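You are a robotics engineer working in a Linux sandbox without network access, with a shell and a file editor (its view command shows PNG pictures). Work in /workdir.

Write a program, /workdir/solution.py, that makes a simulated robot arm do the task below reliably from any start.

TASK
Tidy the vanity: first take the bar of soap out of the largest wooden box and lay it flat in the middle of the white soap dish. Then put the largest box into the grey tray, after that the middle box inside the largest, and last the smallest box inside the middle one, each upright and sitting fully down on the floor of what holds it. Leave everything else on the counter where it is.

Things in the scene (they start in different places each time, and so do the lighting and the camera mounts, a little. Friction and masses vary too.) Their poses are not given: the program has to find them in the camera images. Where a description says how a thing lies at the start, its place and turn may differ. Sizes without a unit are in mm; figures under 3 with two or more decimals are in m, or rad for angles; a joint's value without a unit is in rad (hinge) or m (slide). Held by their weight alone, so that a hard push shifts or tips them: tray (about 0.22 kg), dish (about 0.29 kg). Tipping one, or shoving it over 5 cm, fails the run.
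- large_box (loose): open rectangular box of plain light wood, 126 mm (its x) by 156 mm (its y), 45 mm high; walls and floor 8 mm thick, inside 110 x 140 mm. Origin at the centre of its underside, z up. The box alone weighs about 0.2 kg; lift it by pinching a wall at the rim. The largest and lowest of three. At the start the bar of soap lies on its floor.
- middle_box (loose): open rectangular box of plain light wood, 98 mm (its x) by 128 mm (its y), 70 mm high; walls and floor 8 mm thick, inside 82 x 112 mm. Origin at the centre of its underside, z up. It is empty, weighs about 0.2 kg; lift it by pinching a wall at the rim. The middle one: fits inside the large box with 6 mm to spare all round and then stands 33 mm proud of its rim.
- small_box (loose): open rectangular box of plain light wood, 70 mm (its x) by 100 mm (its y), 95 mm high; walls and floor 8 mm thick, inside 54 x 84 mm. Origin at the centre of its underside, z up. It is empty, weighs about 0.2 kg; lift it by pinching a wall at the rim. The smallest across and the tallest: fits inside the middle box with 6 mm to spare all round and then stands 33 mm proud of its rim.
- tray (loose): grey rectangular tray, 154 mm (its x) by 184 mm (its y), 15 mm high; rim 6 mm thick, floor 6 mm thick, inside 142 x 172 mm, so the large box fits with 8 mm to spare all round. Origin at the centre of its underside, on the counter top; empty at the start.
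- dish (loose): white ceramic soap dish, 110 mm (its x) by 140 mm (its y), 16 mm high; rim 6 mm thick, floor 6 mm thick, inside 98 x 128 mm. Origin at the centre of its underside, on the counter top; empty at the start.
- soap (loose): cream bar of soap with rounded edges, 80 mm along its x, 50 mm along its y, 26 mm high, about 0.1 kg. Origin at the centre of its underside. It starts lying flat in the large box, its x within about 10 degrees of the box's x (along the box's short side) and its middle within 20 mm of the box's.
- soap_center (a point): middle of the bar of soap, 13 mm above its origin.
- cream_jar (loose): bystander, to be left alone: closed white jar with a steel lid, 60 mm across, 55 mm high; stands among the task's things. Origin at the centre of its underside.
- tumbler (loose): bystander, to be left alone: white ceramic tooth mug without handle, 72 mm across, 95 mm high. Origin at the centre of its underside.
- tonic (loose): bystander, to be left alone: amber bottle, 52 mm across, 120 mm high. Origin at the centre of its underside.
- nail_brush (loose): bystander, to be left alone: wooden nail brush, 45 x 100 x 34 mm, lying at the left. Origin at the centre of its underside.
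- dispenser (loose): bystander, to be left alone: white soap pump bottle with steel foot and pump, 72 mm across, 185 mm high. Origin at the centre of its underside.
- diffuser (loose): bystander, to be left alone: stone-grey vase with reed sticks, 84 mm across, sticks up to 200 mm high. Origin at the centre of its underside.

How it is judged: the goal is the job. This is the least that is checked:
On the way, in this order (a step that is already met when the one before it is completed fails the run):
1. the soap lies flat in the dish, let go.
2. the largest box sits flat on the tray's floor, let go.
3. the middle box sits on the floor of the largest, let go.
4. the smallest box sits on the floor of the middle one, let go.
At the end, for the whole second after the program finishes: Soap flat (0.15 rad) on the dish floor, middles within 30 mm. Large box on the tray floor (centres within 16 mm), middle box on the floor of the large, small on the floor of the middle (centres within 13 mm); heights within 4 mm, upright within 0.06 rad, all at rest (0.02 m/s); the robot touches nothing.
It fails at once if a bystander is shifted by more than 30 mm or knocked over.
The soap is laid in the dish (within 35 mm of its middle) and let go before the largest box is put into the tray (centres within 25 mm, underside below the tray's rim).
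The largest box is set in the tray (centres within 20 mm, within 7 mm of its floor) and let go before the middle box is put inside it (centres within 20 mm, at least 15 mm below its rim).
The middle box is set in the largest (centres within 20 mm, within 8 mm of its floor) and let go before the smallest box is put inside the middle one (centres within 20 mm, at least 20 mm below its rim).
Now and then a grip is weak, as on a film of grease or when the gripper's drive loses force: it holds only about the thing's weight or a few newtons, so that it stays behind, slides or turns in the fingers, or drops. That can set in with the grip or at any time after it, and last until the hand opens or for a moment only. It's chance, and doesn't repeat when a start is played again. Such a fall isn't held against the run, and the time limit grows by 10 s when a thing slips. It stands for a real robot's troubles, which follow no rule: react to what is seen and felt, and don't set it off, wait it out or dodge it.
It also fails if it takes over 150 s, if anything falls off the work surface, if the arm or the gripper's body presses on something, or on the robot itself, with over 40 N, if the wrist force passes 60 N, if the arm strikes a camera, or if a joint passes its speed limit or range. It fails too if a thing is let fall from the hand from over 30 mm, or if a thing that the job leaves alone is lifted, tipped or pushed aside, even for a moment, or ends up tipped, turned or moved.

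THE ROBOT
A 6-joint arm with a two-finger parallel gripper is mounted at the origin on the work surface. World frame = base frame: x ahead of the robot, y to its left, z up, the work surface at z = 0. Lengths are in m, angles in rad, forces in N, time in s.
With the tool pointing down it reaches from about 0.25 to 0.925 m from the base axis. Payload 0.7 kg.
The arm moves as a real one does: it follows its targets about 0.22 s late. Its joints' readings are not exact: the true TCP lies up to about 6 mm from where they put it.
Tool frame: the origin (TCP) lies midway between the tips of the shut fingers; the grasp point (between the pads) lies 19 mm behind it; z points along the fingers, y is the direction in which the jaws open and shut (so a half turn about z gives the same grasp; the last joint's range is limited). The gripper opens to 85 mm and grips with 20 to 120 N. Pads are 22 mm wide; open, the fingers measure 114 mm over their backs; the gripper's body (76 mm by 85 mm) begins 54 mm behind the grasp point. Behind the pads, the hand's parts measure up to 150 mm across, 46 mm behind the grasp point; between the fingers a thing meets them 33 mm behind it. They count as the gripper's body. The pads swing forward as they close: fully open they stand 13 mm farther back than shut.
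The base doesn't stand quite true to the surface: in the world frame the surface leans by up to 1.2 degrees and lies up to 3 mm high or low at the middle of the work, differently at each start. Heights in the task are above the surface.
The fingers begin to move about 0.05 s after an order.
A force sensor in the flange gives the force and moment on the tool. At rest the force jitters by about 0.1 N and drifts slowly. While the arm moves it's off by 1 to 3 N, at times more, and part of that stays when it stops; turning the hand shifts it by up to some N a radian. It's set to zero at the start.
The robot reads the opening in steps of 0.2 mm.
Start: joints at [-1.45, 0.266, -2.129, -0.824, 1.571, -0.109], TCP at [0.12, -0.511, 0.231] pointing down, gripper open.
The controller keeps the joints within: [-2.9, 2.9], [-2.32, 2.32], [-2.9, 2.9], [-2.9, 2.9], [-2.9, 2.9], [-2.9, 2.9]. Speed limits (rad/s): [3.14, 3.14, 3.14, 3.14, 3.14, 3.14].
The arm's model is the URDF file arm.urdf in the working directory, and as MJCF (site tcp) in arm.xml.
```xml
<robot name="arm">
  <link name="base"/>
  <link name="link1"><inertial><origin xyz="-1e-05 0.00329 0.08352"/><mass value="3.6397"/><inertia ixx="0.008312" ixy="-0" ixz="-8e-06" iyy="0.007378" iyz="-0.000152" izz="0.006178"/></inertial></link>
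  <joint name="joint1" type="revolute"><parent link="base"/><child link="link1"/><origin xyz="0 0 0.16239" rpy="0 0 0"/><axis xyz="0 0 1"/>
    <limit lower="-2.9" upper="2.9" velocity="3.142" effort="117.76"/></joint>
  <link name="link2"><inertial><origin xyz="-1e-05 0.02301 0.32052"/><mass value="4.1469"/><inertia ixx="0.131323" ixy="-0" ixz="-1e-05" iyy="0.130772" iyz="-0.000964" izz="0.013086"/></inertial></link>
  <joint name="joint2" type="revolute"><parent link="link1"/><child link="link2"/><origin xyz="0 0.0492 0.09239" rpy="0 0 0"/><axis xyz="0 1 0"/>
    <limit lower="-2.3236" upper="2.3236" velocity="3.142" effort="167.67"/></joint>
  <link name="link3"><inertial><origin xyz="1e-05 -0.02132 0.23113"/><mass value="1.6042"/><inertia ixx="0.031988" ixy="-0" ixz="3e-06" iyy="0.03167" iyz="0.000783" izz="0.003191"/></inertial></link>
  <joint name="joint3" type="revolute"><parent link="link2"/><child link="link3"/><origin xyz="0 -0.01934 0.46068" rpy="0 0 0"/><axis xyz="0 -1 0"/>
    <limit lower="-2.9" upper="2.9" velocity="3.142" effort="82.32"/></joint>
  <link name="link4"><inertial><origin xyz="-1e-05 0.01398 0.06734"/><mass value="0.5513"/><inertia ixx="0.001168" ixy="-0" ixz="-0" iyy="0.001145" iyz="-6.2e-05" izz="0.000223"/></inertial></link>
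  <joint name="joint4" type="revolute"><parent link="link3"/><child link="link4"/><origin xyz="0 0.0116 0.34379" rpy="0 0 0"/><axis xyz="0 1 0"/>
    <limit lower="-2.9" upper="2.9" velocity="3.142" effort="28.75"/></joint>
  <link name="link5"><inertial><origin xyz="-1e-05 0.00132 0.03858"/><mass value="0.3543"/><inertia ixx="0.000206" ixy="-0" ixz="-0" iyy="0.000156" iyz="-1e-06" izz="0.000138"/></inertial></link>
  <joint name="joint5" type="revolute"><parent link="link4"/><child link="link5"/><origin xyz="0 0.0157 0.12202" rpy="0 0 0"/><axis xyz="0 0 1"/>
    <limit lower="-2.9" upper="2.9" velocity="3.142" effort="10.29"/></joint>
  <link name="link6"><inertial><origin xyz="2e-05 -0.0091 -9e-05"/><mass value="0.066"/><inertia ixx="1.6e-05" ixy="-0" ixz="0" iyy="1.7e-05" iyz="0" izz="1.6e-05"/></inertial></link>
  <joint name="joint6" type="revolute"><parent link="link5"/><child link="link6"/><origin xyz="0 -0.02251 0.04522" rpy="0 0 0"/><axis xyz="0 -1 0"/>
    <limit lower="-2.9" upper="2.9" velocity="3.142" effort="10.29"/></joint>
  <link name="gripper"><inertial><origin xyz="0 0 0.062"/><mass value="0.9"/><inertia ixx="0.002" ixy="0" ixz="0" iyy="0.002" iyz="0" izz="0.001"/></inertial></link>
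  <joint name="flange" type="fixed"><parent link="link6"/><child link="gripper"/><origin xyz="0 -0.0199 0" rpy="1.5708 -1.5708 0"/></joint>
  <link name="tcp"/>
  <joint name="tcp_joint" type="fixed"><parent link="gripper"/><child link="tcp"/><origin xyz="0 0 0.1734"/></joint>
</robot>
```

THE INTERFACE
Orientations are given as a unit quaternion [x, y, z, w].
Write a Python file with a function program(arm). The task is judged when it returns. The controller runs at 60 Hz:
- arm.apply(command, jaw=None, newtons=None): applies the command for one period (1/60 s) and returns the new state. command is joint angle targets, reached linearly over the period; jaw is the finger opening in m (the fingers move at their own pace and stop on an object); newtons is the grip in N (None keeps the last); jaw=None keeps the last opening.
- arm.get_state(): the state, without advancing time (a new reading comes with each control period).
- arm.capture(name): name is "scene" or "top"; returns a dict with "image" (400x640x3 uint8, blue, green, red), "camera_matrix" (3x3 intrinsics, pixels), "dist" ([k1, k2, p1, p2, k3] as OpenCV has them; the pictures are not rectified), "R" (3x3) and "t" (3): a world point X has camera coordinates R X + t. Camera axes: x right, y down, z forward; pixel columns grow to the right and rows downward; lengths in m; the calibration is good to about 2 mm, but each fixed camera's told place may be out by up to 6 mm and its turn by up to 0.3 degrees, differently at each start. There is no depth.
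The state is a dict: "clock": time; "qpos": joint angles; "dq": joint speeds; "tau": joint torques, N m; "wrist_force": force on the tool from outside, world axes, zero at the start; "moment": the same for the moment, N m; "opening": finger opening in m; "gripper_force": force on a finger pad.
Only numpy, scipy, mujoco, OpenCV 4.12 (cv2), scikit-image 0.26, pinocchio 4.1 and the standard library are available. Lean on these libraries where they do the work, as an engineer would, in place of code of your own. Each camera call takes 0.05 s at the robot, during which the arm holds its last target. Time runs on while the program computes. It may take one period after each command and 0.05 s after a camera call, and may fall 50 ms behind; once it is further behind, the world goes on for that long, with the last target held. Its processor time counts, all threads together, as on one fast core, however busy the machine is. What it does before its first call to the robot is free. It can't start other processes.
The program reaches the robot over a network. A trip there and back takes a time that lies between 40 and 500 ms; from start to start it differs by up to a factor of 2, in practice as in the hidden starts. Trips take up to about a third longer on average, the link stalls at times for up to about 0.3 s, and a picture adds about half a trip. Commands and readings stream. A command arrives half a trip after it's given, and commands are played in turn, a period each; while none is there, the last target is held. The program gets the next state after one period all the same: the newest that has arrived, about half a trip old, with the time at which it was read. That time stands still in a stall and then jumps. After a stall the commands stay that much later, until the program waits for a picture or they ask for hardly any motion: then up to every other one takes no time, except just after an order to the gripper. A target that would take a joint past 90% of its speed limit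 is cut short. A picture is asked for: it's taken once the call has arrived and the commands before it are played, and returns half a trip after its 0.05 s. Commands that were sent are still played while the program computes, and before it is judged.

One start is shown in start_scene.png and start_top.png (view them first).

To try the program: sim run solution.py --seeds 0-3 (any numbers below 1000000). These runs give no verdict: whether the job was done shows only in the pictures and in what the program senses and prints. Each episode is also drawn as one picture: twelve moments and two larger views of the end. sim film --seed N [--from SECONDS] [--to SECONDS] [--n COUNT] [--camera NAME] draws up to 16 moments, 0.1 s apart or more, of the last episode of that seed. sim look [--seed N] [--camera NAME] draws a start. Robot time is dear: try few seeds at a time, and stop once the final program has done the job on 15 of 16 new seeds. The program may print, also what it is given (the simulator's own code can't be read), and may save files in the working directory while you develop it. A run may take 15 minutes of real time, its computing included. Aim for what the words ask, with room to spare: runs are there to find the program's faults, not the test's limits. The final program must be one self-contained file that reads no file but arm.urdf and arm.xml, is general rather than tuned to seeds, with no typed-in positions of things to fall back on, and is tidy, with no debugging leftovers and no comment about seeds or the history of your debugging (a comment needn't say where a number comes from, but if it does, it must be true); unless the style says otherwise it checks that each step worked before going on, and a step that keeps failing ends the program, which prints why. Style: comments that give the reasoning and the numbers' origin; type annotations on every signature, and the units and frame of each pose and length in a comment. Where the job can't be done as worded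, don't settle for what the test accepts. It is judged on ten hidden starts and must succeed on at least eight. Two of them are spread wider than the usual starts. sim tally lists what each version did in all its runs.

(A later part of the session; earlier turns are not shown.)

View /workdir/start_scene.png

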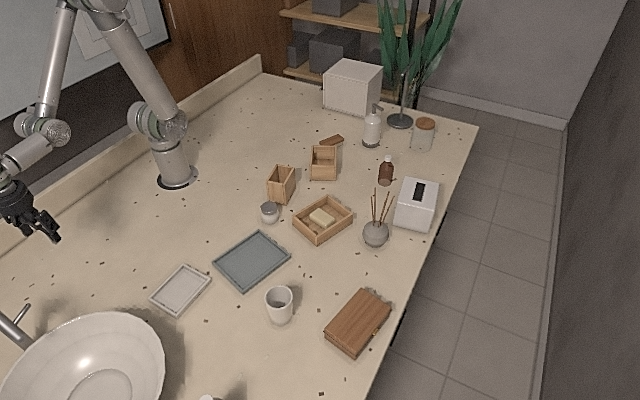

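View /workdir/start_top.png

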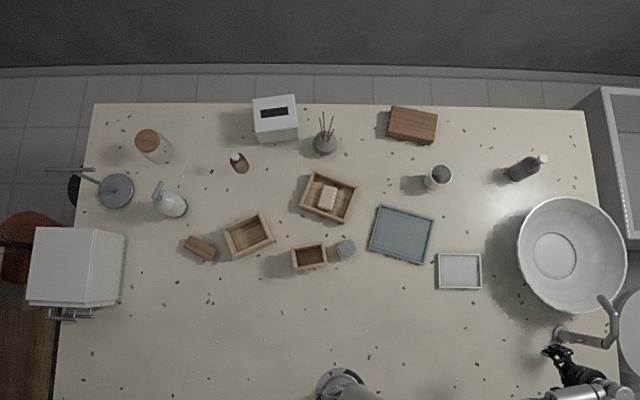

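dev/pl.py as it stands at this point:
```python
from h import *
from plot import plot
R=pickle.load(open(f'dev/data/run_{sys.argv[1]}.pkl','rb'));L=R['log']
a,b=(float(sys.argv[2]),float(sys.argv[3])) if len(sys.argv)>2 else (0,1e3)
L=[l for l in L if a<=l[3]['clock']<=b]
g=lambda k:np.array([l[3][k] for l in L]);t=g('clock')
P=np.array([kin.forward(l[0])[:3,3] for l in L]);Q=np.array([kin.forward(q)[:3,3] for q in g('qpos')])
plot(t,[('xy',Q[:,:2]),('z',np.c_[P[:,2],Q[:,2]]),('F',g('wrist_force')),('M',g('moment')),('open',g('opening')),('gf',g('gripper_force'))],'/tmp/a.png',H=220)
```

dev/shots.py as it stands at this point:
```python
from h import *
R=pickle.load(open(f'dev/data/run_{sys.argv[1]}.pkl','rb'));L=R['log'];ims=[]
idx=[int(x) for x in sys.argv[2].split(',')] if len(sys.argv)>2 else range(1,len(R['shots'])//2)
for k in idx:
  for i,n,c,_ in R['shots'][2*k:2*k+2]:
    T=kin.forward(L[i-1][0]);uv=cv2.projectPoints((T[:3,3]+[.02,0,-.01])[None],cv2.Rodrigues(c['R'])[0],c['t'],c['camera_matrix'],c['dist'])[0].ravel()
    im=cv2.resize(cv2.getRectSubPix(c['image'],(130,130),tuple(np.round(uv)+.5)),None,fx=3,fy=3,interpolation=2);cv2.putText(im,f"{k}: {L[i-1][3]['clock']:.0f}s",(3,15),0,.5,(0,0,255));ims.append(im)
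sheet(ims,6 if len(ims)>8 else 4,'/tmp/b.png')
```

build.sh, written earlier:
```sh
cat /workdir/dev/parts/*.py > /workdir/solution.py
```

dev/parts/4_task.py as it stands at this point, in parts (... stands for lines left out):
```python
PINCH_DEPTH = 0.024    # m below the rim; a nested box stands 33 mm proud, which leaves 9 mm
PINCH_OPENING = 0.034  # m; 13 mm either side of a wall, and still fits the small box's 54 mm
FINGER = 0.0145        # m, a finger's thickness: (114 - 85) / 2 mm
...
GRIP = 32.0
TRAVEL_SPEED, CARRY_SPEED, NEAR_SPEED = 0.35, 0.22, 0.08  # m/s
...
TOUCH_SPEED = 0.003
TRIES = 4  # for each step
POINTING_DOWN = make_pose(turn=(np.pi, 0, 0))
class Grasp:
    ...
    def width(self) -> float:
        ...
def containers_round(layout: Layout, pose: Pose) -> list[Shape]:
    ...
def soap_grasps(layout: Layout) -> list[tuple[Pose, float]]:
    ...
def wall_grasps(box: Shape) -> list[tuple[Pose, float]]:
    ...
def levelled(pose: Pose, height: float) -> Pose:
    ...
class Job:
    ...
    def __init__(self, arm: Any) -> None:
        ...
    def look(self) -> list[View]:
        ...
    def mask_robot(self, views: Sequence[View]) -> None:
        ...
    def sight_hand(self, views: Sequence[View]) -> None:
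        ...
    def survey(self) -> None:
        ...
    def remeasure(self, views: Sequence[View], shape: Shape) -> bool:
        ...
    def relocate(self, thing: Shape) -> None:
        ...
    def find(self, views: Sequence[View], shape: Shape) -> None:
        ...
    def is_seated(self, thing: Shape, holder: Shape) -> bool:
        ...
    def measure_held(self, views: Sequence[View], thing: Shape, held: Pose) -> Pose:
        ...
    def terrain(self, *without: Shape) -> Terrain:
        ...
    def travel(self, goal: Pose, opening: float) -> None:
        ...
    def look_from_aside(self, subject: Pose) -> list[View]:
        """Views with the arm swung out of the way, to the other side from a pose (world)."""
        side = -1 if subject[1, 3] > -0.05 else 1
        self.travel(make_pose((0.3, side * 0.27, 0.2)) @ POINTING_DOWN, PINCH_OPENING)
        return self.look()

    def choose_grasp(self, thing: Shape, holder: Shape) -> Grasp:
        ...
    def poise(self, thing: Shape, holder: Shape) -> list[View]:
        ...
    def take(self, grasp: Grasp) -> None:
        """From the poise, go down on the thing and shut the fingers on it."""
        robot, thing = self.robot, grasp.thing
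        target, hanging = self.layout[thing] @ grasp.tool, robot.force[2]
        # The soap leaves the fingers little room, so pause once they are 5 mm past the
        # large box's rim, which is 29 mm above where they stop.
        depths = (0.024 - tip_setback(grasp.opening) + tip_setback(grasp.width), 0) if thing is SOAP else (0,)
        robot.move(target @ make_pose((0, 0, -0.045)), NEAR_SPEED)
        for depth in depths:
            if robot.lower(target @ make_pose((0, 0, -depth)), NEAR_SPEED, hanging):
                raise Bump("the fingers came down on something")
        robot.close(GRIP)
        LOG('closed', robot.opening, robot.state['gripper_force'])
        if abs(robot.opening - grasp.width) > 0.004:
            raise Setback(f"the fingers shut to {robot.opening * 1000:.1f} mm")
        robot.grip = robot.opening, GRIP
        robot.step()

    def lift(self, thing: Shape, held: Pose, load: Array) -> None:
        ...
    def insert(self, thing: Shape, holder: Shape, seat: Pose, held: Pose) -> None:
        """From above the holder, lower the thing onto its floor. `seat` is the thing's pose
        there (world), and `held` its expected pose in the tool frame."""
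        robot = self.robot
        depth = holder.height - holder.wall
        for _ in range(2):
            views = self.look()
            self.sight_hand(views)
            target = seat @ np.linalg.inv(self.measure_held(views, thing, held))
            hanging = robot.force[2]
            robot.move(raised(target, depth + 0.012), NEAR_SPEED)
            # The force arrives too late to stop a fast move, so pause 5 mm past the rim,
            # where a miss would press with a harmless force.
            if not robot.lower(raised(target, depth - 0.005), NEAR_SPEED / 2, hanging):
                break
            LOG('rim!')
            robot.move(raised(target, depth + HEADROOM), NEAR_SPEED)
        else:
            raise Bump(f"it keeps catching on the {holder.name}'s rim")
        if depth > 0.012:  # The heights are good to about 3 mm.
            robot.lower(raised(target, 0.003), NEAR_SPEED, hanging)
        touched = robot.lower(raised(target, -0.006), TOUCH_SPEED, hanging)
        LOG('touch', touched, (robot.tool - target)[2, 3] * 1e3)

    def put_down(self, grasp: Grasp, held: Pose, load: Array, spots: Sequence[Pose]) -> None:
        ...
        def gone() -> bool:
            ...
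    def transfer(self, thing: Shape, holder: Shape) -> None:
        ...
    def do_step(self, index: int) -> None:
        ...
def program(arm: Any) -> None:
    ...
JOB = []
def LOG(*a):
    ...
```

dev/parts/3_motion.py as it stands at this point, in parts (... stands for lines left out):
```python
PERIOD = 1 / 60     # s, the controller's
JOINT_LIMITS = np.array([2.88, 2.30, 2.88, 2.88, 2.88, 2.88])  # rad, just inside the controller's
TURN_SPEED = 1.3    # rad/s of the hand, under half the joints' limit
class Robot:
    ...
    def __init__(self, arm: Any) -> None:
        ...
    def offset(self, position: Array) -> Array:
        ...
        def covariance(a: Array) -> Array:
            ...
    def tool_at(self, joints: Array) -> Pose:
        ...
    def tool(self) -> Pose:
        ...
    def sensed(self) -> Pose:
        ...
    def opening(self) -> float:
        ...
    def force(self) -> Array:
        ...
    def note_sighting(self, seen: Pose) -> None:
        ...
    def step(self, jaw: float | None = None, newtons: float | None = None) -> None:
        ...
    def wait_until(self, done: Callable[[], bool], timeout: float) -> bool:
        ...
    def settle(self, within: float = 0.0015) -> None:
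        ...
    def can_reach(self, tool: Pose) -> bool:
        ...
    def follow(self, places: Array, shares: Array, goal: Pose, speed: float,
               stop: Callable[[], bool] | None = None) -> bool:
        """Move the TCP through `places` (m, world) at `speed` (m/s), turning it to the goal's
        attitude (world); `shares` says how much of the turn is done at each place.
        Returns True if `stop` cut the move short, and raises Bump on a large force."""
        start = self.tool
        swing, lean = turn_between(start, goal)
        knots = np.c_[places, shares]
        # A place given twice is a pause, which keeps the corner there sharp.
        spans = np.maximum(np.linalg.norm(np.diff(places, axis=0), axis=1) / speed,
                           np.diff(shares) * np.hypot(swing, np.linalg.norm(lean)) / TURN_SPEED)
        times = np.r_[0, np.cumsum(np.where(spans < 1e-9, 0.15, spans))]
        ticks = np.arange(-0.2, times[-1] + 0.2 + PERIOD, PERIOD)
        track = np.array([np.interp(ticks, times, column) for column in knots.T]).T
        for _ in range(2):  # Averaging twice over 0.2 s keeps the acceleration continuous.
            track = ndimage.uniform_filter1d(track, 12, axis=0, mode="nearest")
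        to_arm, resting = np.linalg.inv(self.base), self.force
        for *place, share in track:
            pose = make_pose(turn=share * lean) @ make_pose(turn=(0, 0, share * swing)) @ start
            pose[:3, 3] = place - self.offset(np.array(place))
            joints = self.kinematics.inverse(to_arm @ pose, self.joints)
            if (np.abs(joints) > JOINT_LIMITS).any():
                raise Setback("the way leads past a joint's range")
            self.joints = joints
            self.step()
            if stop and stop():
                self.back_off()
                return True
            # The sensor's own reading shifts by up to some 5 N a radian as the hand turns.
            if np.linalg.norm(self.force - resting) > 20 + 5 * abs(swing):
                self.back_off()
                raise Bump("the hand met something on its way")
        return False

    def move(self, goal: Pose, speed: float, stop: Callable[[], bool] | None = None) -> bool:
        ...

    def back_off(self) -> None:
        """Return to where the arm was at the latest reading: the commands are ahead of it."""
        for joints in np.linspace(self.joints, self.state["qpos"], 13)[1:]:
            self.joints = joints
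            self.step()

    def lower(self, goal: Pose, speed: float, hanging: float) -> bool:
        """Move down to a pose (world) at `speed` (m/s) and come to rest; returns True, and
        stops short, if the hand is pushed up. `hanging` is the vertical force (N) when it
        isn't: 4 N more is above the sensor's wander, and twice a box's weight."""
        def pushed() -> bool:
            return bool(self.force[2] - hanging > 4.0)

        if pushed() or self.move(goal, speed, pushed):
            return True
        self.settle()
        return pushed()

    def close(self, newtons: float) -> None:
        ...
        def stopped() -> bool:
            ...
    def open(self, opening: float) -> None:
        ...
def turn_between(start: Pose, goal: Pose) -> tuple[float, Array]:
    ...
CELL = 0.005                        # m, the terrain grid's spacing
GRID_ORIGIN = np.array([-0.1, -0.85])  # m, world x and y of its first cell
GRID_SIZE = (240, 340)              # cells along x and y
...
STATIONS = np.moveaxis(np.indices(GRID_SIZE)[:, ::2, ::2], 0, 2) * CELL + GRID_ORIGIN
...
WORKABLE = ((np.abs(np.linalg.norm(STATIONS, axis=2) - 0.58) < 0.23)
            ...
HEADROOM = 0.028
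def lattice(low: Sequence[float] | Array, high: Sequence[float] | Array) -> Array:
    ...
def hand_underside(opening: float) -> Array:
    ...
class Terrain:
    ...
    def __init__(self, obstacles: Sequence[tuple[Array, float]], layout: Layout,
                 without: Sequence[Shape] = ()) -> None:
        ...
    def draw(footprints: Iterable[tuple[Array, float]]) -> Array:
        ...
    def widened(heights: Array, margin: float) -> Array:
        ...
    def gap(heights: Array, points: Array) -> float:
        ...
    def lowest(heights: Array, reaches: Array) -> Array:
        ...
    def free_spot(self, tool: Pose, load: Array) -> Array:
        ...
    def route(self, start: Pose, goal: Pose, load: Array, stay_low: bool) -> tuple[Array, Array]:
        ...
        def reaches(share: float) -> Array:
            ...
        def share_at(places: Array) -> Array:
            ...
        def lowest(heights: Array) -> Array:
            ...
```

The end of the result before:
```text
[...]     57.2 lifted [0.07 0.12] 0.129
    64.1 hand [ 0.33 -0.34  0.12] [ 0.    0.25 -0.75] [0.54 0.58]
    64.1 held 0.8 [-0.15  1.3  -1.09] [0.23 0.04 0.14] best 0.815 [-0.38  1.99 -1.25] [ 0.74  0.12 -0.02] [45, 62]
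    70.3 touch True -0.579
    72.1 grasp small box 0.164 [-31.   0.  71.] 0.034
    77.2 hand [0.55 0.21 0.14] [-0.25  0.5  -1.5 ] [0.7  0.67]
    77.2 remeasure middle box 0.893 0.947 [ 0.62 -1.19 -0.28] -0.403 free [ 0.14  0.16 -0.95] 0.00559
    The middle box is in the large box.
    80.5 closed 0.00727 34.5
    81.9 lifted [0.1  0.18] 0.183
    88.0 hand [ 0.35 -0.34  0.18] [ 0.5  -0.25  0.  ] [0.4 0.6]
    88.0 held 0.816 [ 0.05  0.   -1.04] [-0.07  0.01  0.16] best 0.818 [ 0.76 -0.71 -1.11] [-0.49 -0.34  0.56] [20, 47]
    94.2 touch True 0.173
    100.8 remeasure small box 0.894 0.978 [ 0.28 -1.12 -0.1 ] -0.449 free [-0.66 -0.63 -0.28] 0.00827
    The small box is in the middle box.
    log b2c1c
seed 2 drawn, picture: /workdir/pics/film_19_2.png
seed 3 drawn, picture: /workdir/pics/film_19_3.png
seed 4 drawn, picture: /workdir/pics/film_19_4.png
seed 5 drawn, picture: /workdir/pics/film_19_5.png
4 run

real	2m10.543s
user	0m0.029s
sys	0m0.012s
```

```bash
cd /workdir; python - <<'E'
p='dev/parts/4_task.py';s=open(p).read()
s=s.replace('''        """Views with the arm swung out of the way, to the other side from a pose (world)."""
        side = -1 if subject[1, 3] > -0.05 else 1
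        self.travel(make_pose((0.3, side * 0.27, 0.2)) @ POINTING_DOWN, PINCH_OPENING)
''','''        """Views with the arm drawn in and swung 0.75 rad away from a pose (world), which
        takes it out of both cameras' lines of sight. The hand keeps its yaw if it can."""
        bearing = np.arctan2(subject[1, 3], subject[0, 3])
        bearing += -0.75 if bearing > -0.1 else 0.75
        yaw = np.clip(yaw_of(self.robot.tool), -1.6, 1.6)
        self.travel(make_pose((0.38 * np.cos(bearing), 0.38 * np.sin(bearing), 0.2), (0, 0, yaw))
                    @ POINTING_DOWN, PINCH_OPENING)
''')
s=s.replace('''        robot.close(GRIP)
        LOG('closed', robot.opening, robot.state['gripper_force'])
        if abs(robot.opening - grasp.width) > 0.004:
            raise Setback(f"the fingers shut to {robot.opening * 1000:.1f} mm")
        robot.grip = robot.opening, GRIP
        robot.step()
''','''        for _ in range(2):
            robot.close(GRIP)
            LOG('closed', robot.opening, robot.state['gripper_force'])
            if abs(robot.opening - grasp.width) > 0.004:
                raise Setback(f"the fingers shut to {robot.opening * 1000:.1f} mm")
            if robot.state["gripper_force"] > 0.5 * GRIP:
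                robot.grip = robot.opening, GRIP
                return
            print(f"{thing.name}: the grip is too weak to lift with; gripping again")
            robot.open(grasp.opening)
        raise Setback("the grip stays weak")
''')
s=s.replace('''            robot.lower(raised(target, 0.003), NEAR_SPEED, hanging)
''','''            robot.lower(raised(target, 0.003), NEAR_SPEED, hanging, rest=False)
''')
open(p,'w').write(s)
p='dev/parts/3_motion.py';s=open(p).read()
s=s.replace('''    def lower(self, goal: Pose, speed: float, hanging: float) -> bool:
        """Move down to a pose (world) at `speed` (m/s) and come to rest; returns True, and
        stops short, if the hand is pushed up. `hanging` is the vertical force (N) when it
        isn't: 4 N more is above the sensor's wander, and twice a box's weight."""''','''    def lower(self, goal: Pose, speed: float, hanging: float, rest: bool = True) -> bool:
        """Move down to a pose (world) at `speed` (m/s), and with `rest` wait to be there.
        Returns True, and stops short, if the hand is pushed up. `hanging` is the vertical force
        (N) when it isn't: 4 N more is above the sensor's wander, and twice a box's weight."""''')
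s=s.replace('''        self.settle()
        return pushed()''','''        if rest:
            self.settle()
        return pushed()''')
open(p,'w').write(s)
E
cat > dev/inject.txt <<'E'


# development only: loosen the fingers at chosen moments to exercise the recovery
_logged = program
def program(arm):
    faults = dict(PLAN)
    class F:
        n = 0; cur = None
        def get_state(s): return arm.get_state()
        def capture(s, n): return arm.capture(n)
        def apply(s, q, jaw=None, newtons=None):
            j = JOB[-1] if JOB else None
            if s.n > 0:
                s.n -= 1
                if s.n == 0 and jaw is None: jaw = 0.0
                elif jaw is not None: s.n = 0
            elif j and j.robot.grip and s.cur and s.cur[0].name in faults:
                dist, width, ticks = faults[s.cur[0].name]
                p = j.robot.tool[:3, 3]
                if s.cur[2] is not None and np.linalg.norm(p[:2] - s.cur[2][:2]) < dist:
                    print('INJECT', s.cur[0].name, p); del faults[s.cur[0].name]; jaw = width; s.n = ticks
            return arm.apply(q, jaw=jaw, newtons=newtons)
    f = F(); tr = Job.transfer; rt = Terrain.route
    def transfer(self, t, h): f.cur = [t, h, None]; return tr(self, t, h)
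    def route(self, a, b, l, stay_low):
        if stay_low: f.cur[2] = b[:3, 3]
        return rt(self, a, b, l, stay_low)
    Job.transfer = transfer; Terrain.route = route
    _logged(f)
E
cat > dev/mkinj.sh <<'E'
(cat /workdir/dev/logged.py; echo "PLAN=$2"; cat /workdir/dev/inject.txt) > /workdir/dev/inj_$1.py
E
sh dev/build.sh
sh dev/mkinj.sh a "{'soap':(0.17,0.06,20),'large box':(0.06,0.016,40)}"
sh dev/mkinj.sh b "{'middle box':(0.002,0.014,60),'small box':(0.25,0.013,30)}"
sim run dev/inj_a.py --seeds 6 > /tmp/ra.txt; sim run dev/inj_b.py --seeds 7 >/tmp/rb.txt; cat /tmp/ra.txt /tmp/rb.txt
```

```text
seed 6: ran (47.13 s, 2.04 s of it while the program computed)
  peaks (forces smoothed over 0.04 s; joint_speed as a share of its limit): {'wrist_N': 61.25, 'joint_speed': 0.37}
  printed:
    0.9 grasp soap 0.9 [ 0.   -0.95  4.89] 0.0701
    7.7 hand [0.55 0.06 0.08] [-2.5  -1.25 -2.75] [0.44 0.6 ]
    11.7 closed 0.0493 34.4
    13.6 lifted [0.08 0.05] 0.0779
    INJECT soap [ 0.52 -0.23  0.05]
    16.2 SETBACK the grip gave way (50.7 mm, 0 N)
    soap: the grip gave way (50.7 mm, 0 N); looking again
    23.0 fallen soap 0.75 [ 505.16 -238.9    -6.34] 0.0289 [-27.3  -34.5  -53.25]
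    23.0 remeasure tray 0.682 0.698 [-0.    0.14 -0.05] -0.0121 free [-0.13  0.05 -0.24] 0.0044
    23.0 remeasure dish 0.751 0.946 [0.04 0.07 0.08] 0.0422 free [ 0.12 -0.08  0.38] 0.00837
    23.0 grasp soap 24.7 [0.   0.   4.89] 0.072
    27.4 hand [ 0.51 -0.24  0.06] [ 0.75  1.   -0.75] [0.47 0.6 ]
    soap: the fingers came down on something; looking again
    36.4 fallen soap 0.766 [ 505.83 -240.27   -7.03] 0.00859 [ 0.68 -1.37 -0.69]
    36.4 remeasure tray 0.642 0.675 [-0.96  1.22 -0.03] 0.414 free [-0.2   0.34 -0.49] 0.00625
    36.4 remeasure dish 0.751 0.929 [ 0.02 -0.02  0.06] -0.0283 free [ 0.1  -0.07  0.31] 0.00794
    36.4 grasp soap 24.7 [0.   0.   4.89] 0.072
    41.1 hand [ 0.51 -0.24  0.06] [ 0.25  0.   -0.25] [0.49 0.6 ]
    soap: the fingers came down on something; looking again
    Stopped: the hand met something on its way.
    log 841b8
seed 6 drawn, picture: /workdir/pics/film_20_6.png
1 run
seed 7: ran (130.21 s, 4.6 s of it while the program computed)
  peaks (forces smoothed over 0.04 s; joint_speed as a share of its limit): {'wrist_N': 15.84, 'joint_speed': 0.46}
  printed:
    1.0 grasp soap 0.878 [0.   0.   4.89] 0.072
    7.2 hand [ 0.51 -0.05  0.08] [-5.25 -1.5  -1.5 ] [0.43 0.61]
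    11.0 closed 0.0493 34.4
    12.9 lifted [0.08 0.05] 0.0779
    17.2 hand [ 0.54 -0.44  0.05] [-0.25  1.    0.25] [0.58 0.6 ]
    17.2 held 0.473 [0.44 1.49 0.31] [ 0.01  0.16 -0.07] best 0.555 [-0.48 -0.71  3.02] [ 2.12  6.25 -0.93] [9, 13]
    21.3 touch True 1.97
    22.7 grasp large box 0.135 [-59.   0.  21.] 0.034
    26.4 hand [ 0.46 -0.02  0.09] [ 2.  -1.5  2.5] [0.42 0.71]
    26.4 remeasure soap 0.728 0.674 [ 2.33  0.2  -0.07] -2.34 free [ 0.26  0.73 -2.75] 0.0166
    The soap is in the dish.
    29.5 closed 0.00743 35.2
    29.6 SETBACK the grip gave way (7.9 mm, 7 N)
    30.1 put down [ 0.51 -0.05  0.  ] [ 0.51 -0.05 -0.  ] 0.0079 4.77
    large box: the grip gave way (7.9 mm, 7 N); looking again
    35.8 fallen large box 0.862 [507.39 -44.57  -1.59] 0.00872 [-2.24  1.78 -1.  ]
    35.8 grasp large box 0.126 [-59.   0.  21.] 0.034
    39.8 hand [ 0.45 -0.02  0.09] [ 0.25 -0.25  0.5 ] [0.4  0.71]
    42.7 closed 0.00743 34.9
    43.6 SETBACK the grip gave way (7.7 mm, 12 N)
    44.1 put down [ 0.51 -0.05 -0.  ] [ 0.51 -0.05  0.03] 0.00711 15.2
    large box: the grip gave way (7.7 mm, 12 N); looking again
    52.3 fallen large box 0.854 [504.57 -43.88  -1.38] 0.00664 [ -2.55   1.68 -11.23]
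    52.3 grasp large box 0.128 [-59.   0.  21.] 0.034
    56.4 hand [ 0.45 -0.02  0.09] [ 0.25 -0.25  0.5 ] [0.42 0.7 ]
    59.4 closed 0.00743 34.6
    60.7 lifted [0.05 0.06] 0.064
    64.4 hand [ 0.62 -0.21  0.06] [ 1.5  -1.5   1.25] [0.43 0.51]
    64.4 held 0.824 [-1.02 -0.08 -0.23] [-0.03  0.1  -0.04] best 0.826 [-1.27 -0.09 -0.09] [-0.08  0.38 -0.01] [68, 95]
    69.0 touch True 0.134
    70.5 grasp middle box 0.231 [-45.   0.  46.] 0.034
    74.0 hand [0.62 0.16 0.11] [-0.25 -0.5  -3.  ] [0.12 0.58]
    74.0 remeasure large box 0.872 0.794 [-0.16  0.2  -0.03] -0.36 free [-0.62 -0.15 -0.07] 0.012
    The large box is in the tray.
    77.0 closed 0.00743 34.9
    78.2 lifted [0.07 0.12] 0.125
    INJECT middle box [ 0.63 -0.21  0.13]
    80.8 SETBACK the grip gave way (7.9 mm, 8 N)
    81.4 put down [ 0.68 -0.22  0.01] [ 0.68 -0.22  0.08] 0.0141 0
    middle box: the grip gave way (7.9 mm, 8 N); looking again
    89.8 fallen middle box 0.76 [ 697.99 -224.15   13.48] 0.0101 [ 19.01   0.48 -28.08]
    89.8 remeasure tray 0.362 0.527 [ 4.9  -0.48 -0.09] 0.00532 free [-1.23  0.31 -1.82] 0.0203
    89.8 remeasure large box 0.49 0.692 [18.37 -2.84 -0.07] 0.702 free [ 1.16 -1.91 -1.83] 0.0415
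    The middle box is in the large box.
    89.8 grasp small box 0.0682 [-31.   0.  71.] 0.034
    93.5 hand [0.48 0.3  0.14] [-0.5   0.   -3.75] [0.56 0.53]
    96.4 closed 0.00727 35
    97.7 lifted [0.1  0.18] 0.183
    INJECT small box [ 0.48 -0.05  0.1 ]
    100.1 SETBACK the grip gave way (7.9 mm, 11 N)
    100.6 put down [ 0.52 -0.14  0.  ] [ 0.52 -0.15  0.05] 0.0125 0
    small box: the grip gave way (7.9 mm, 11 N); looking again
    105.8 fallen small box 0.884 [510.17 -39.54  -0.55] 0.0121 [-10.51 106.34 -45.09]
    105.8 remeasure tray 0.33 0.46 [-1.14  0.42 -0.13] 0.0841 free [-0.46 -0.17 -2.95] 0.0196
    105.8 remeasure large box 0.723 0.694 [ 0.21  0.16 -0.03] 0.1 free [ 1.43 -1.   -0.68] 0.0286
    105.8 remeasure middle box 0.891 0.917 [-0.07  0.06 -0.08] 0.0257 free [ 0.44  0.15 -0.29] 0.00643
    105.8 grasp small box 0.0277 [-31.   0.  71.] 0.034
    109.7 hand [ 0.48 -0.04  0.14] [-0.5   0.75 -1.  ] [0.46 0.64]
    112.8 closed 0.00743 34.4
    114.1 lifted [0.1  0.18] 0.183
    118.1 hand [ 0.67 -0.22  0.18] [-0.25 -0.25 -1.5 ] [0.31 0.5 ]
    118.1 held 0.77 [-0.28 -0.33  0.64] [-0.1   0.08  0.34] best 0.774 [-0.02 -2.2   0.92] [-1.01 -0.07  0.77] [24, 42]
    123.1 touch True 0.854
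    128.5 remeasure small box 0.918 0.903 [ 0.09  0.48 -0.03] -0.305 free [-0.26  0.36 -0.12] 0.00425
    The small box is in the middle box.
    log c9aaf
seed 7 drawn, picture: /workdir/pics/film_21_7.png
1 run
```

```bash
cd /workdir; python dev/pl.py 841b8 26 48; cp /tmp/a.png /tmp/a1.png; python dev/pl.py c9aaf 28 50;  cp /tmp/a.png /tmp/a2.png; python dev/shots.py 841b8 2,3,4; sim film --seed 7 --from 80 --to 86 --n 16
```

View /workdir/pics/film_20_6.png

View /tmp/a1.png

View /tmp/a2.png

View /workdir/pics/film_21_7.png

```text
picture: /workdir/pics/part_0_7.png
```

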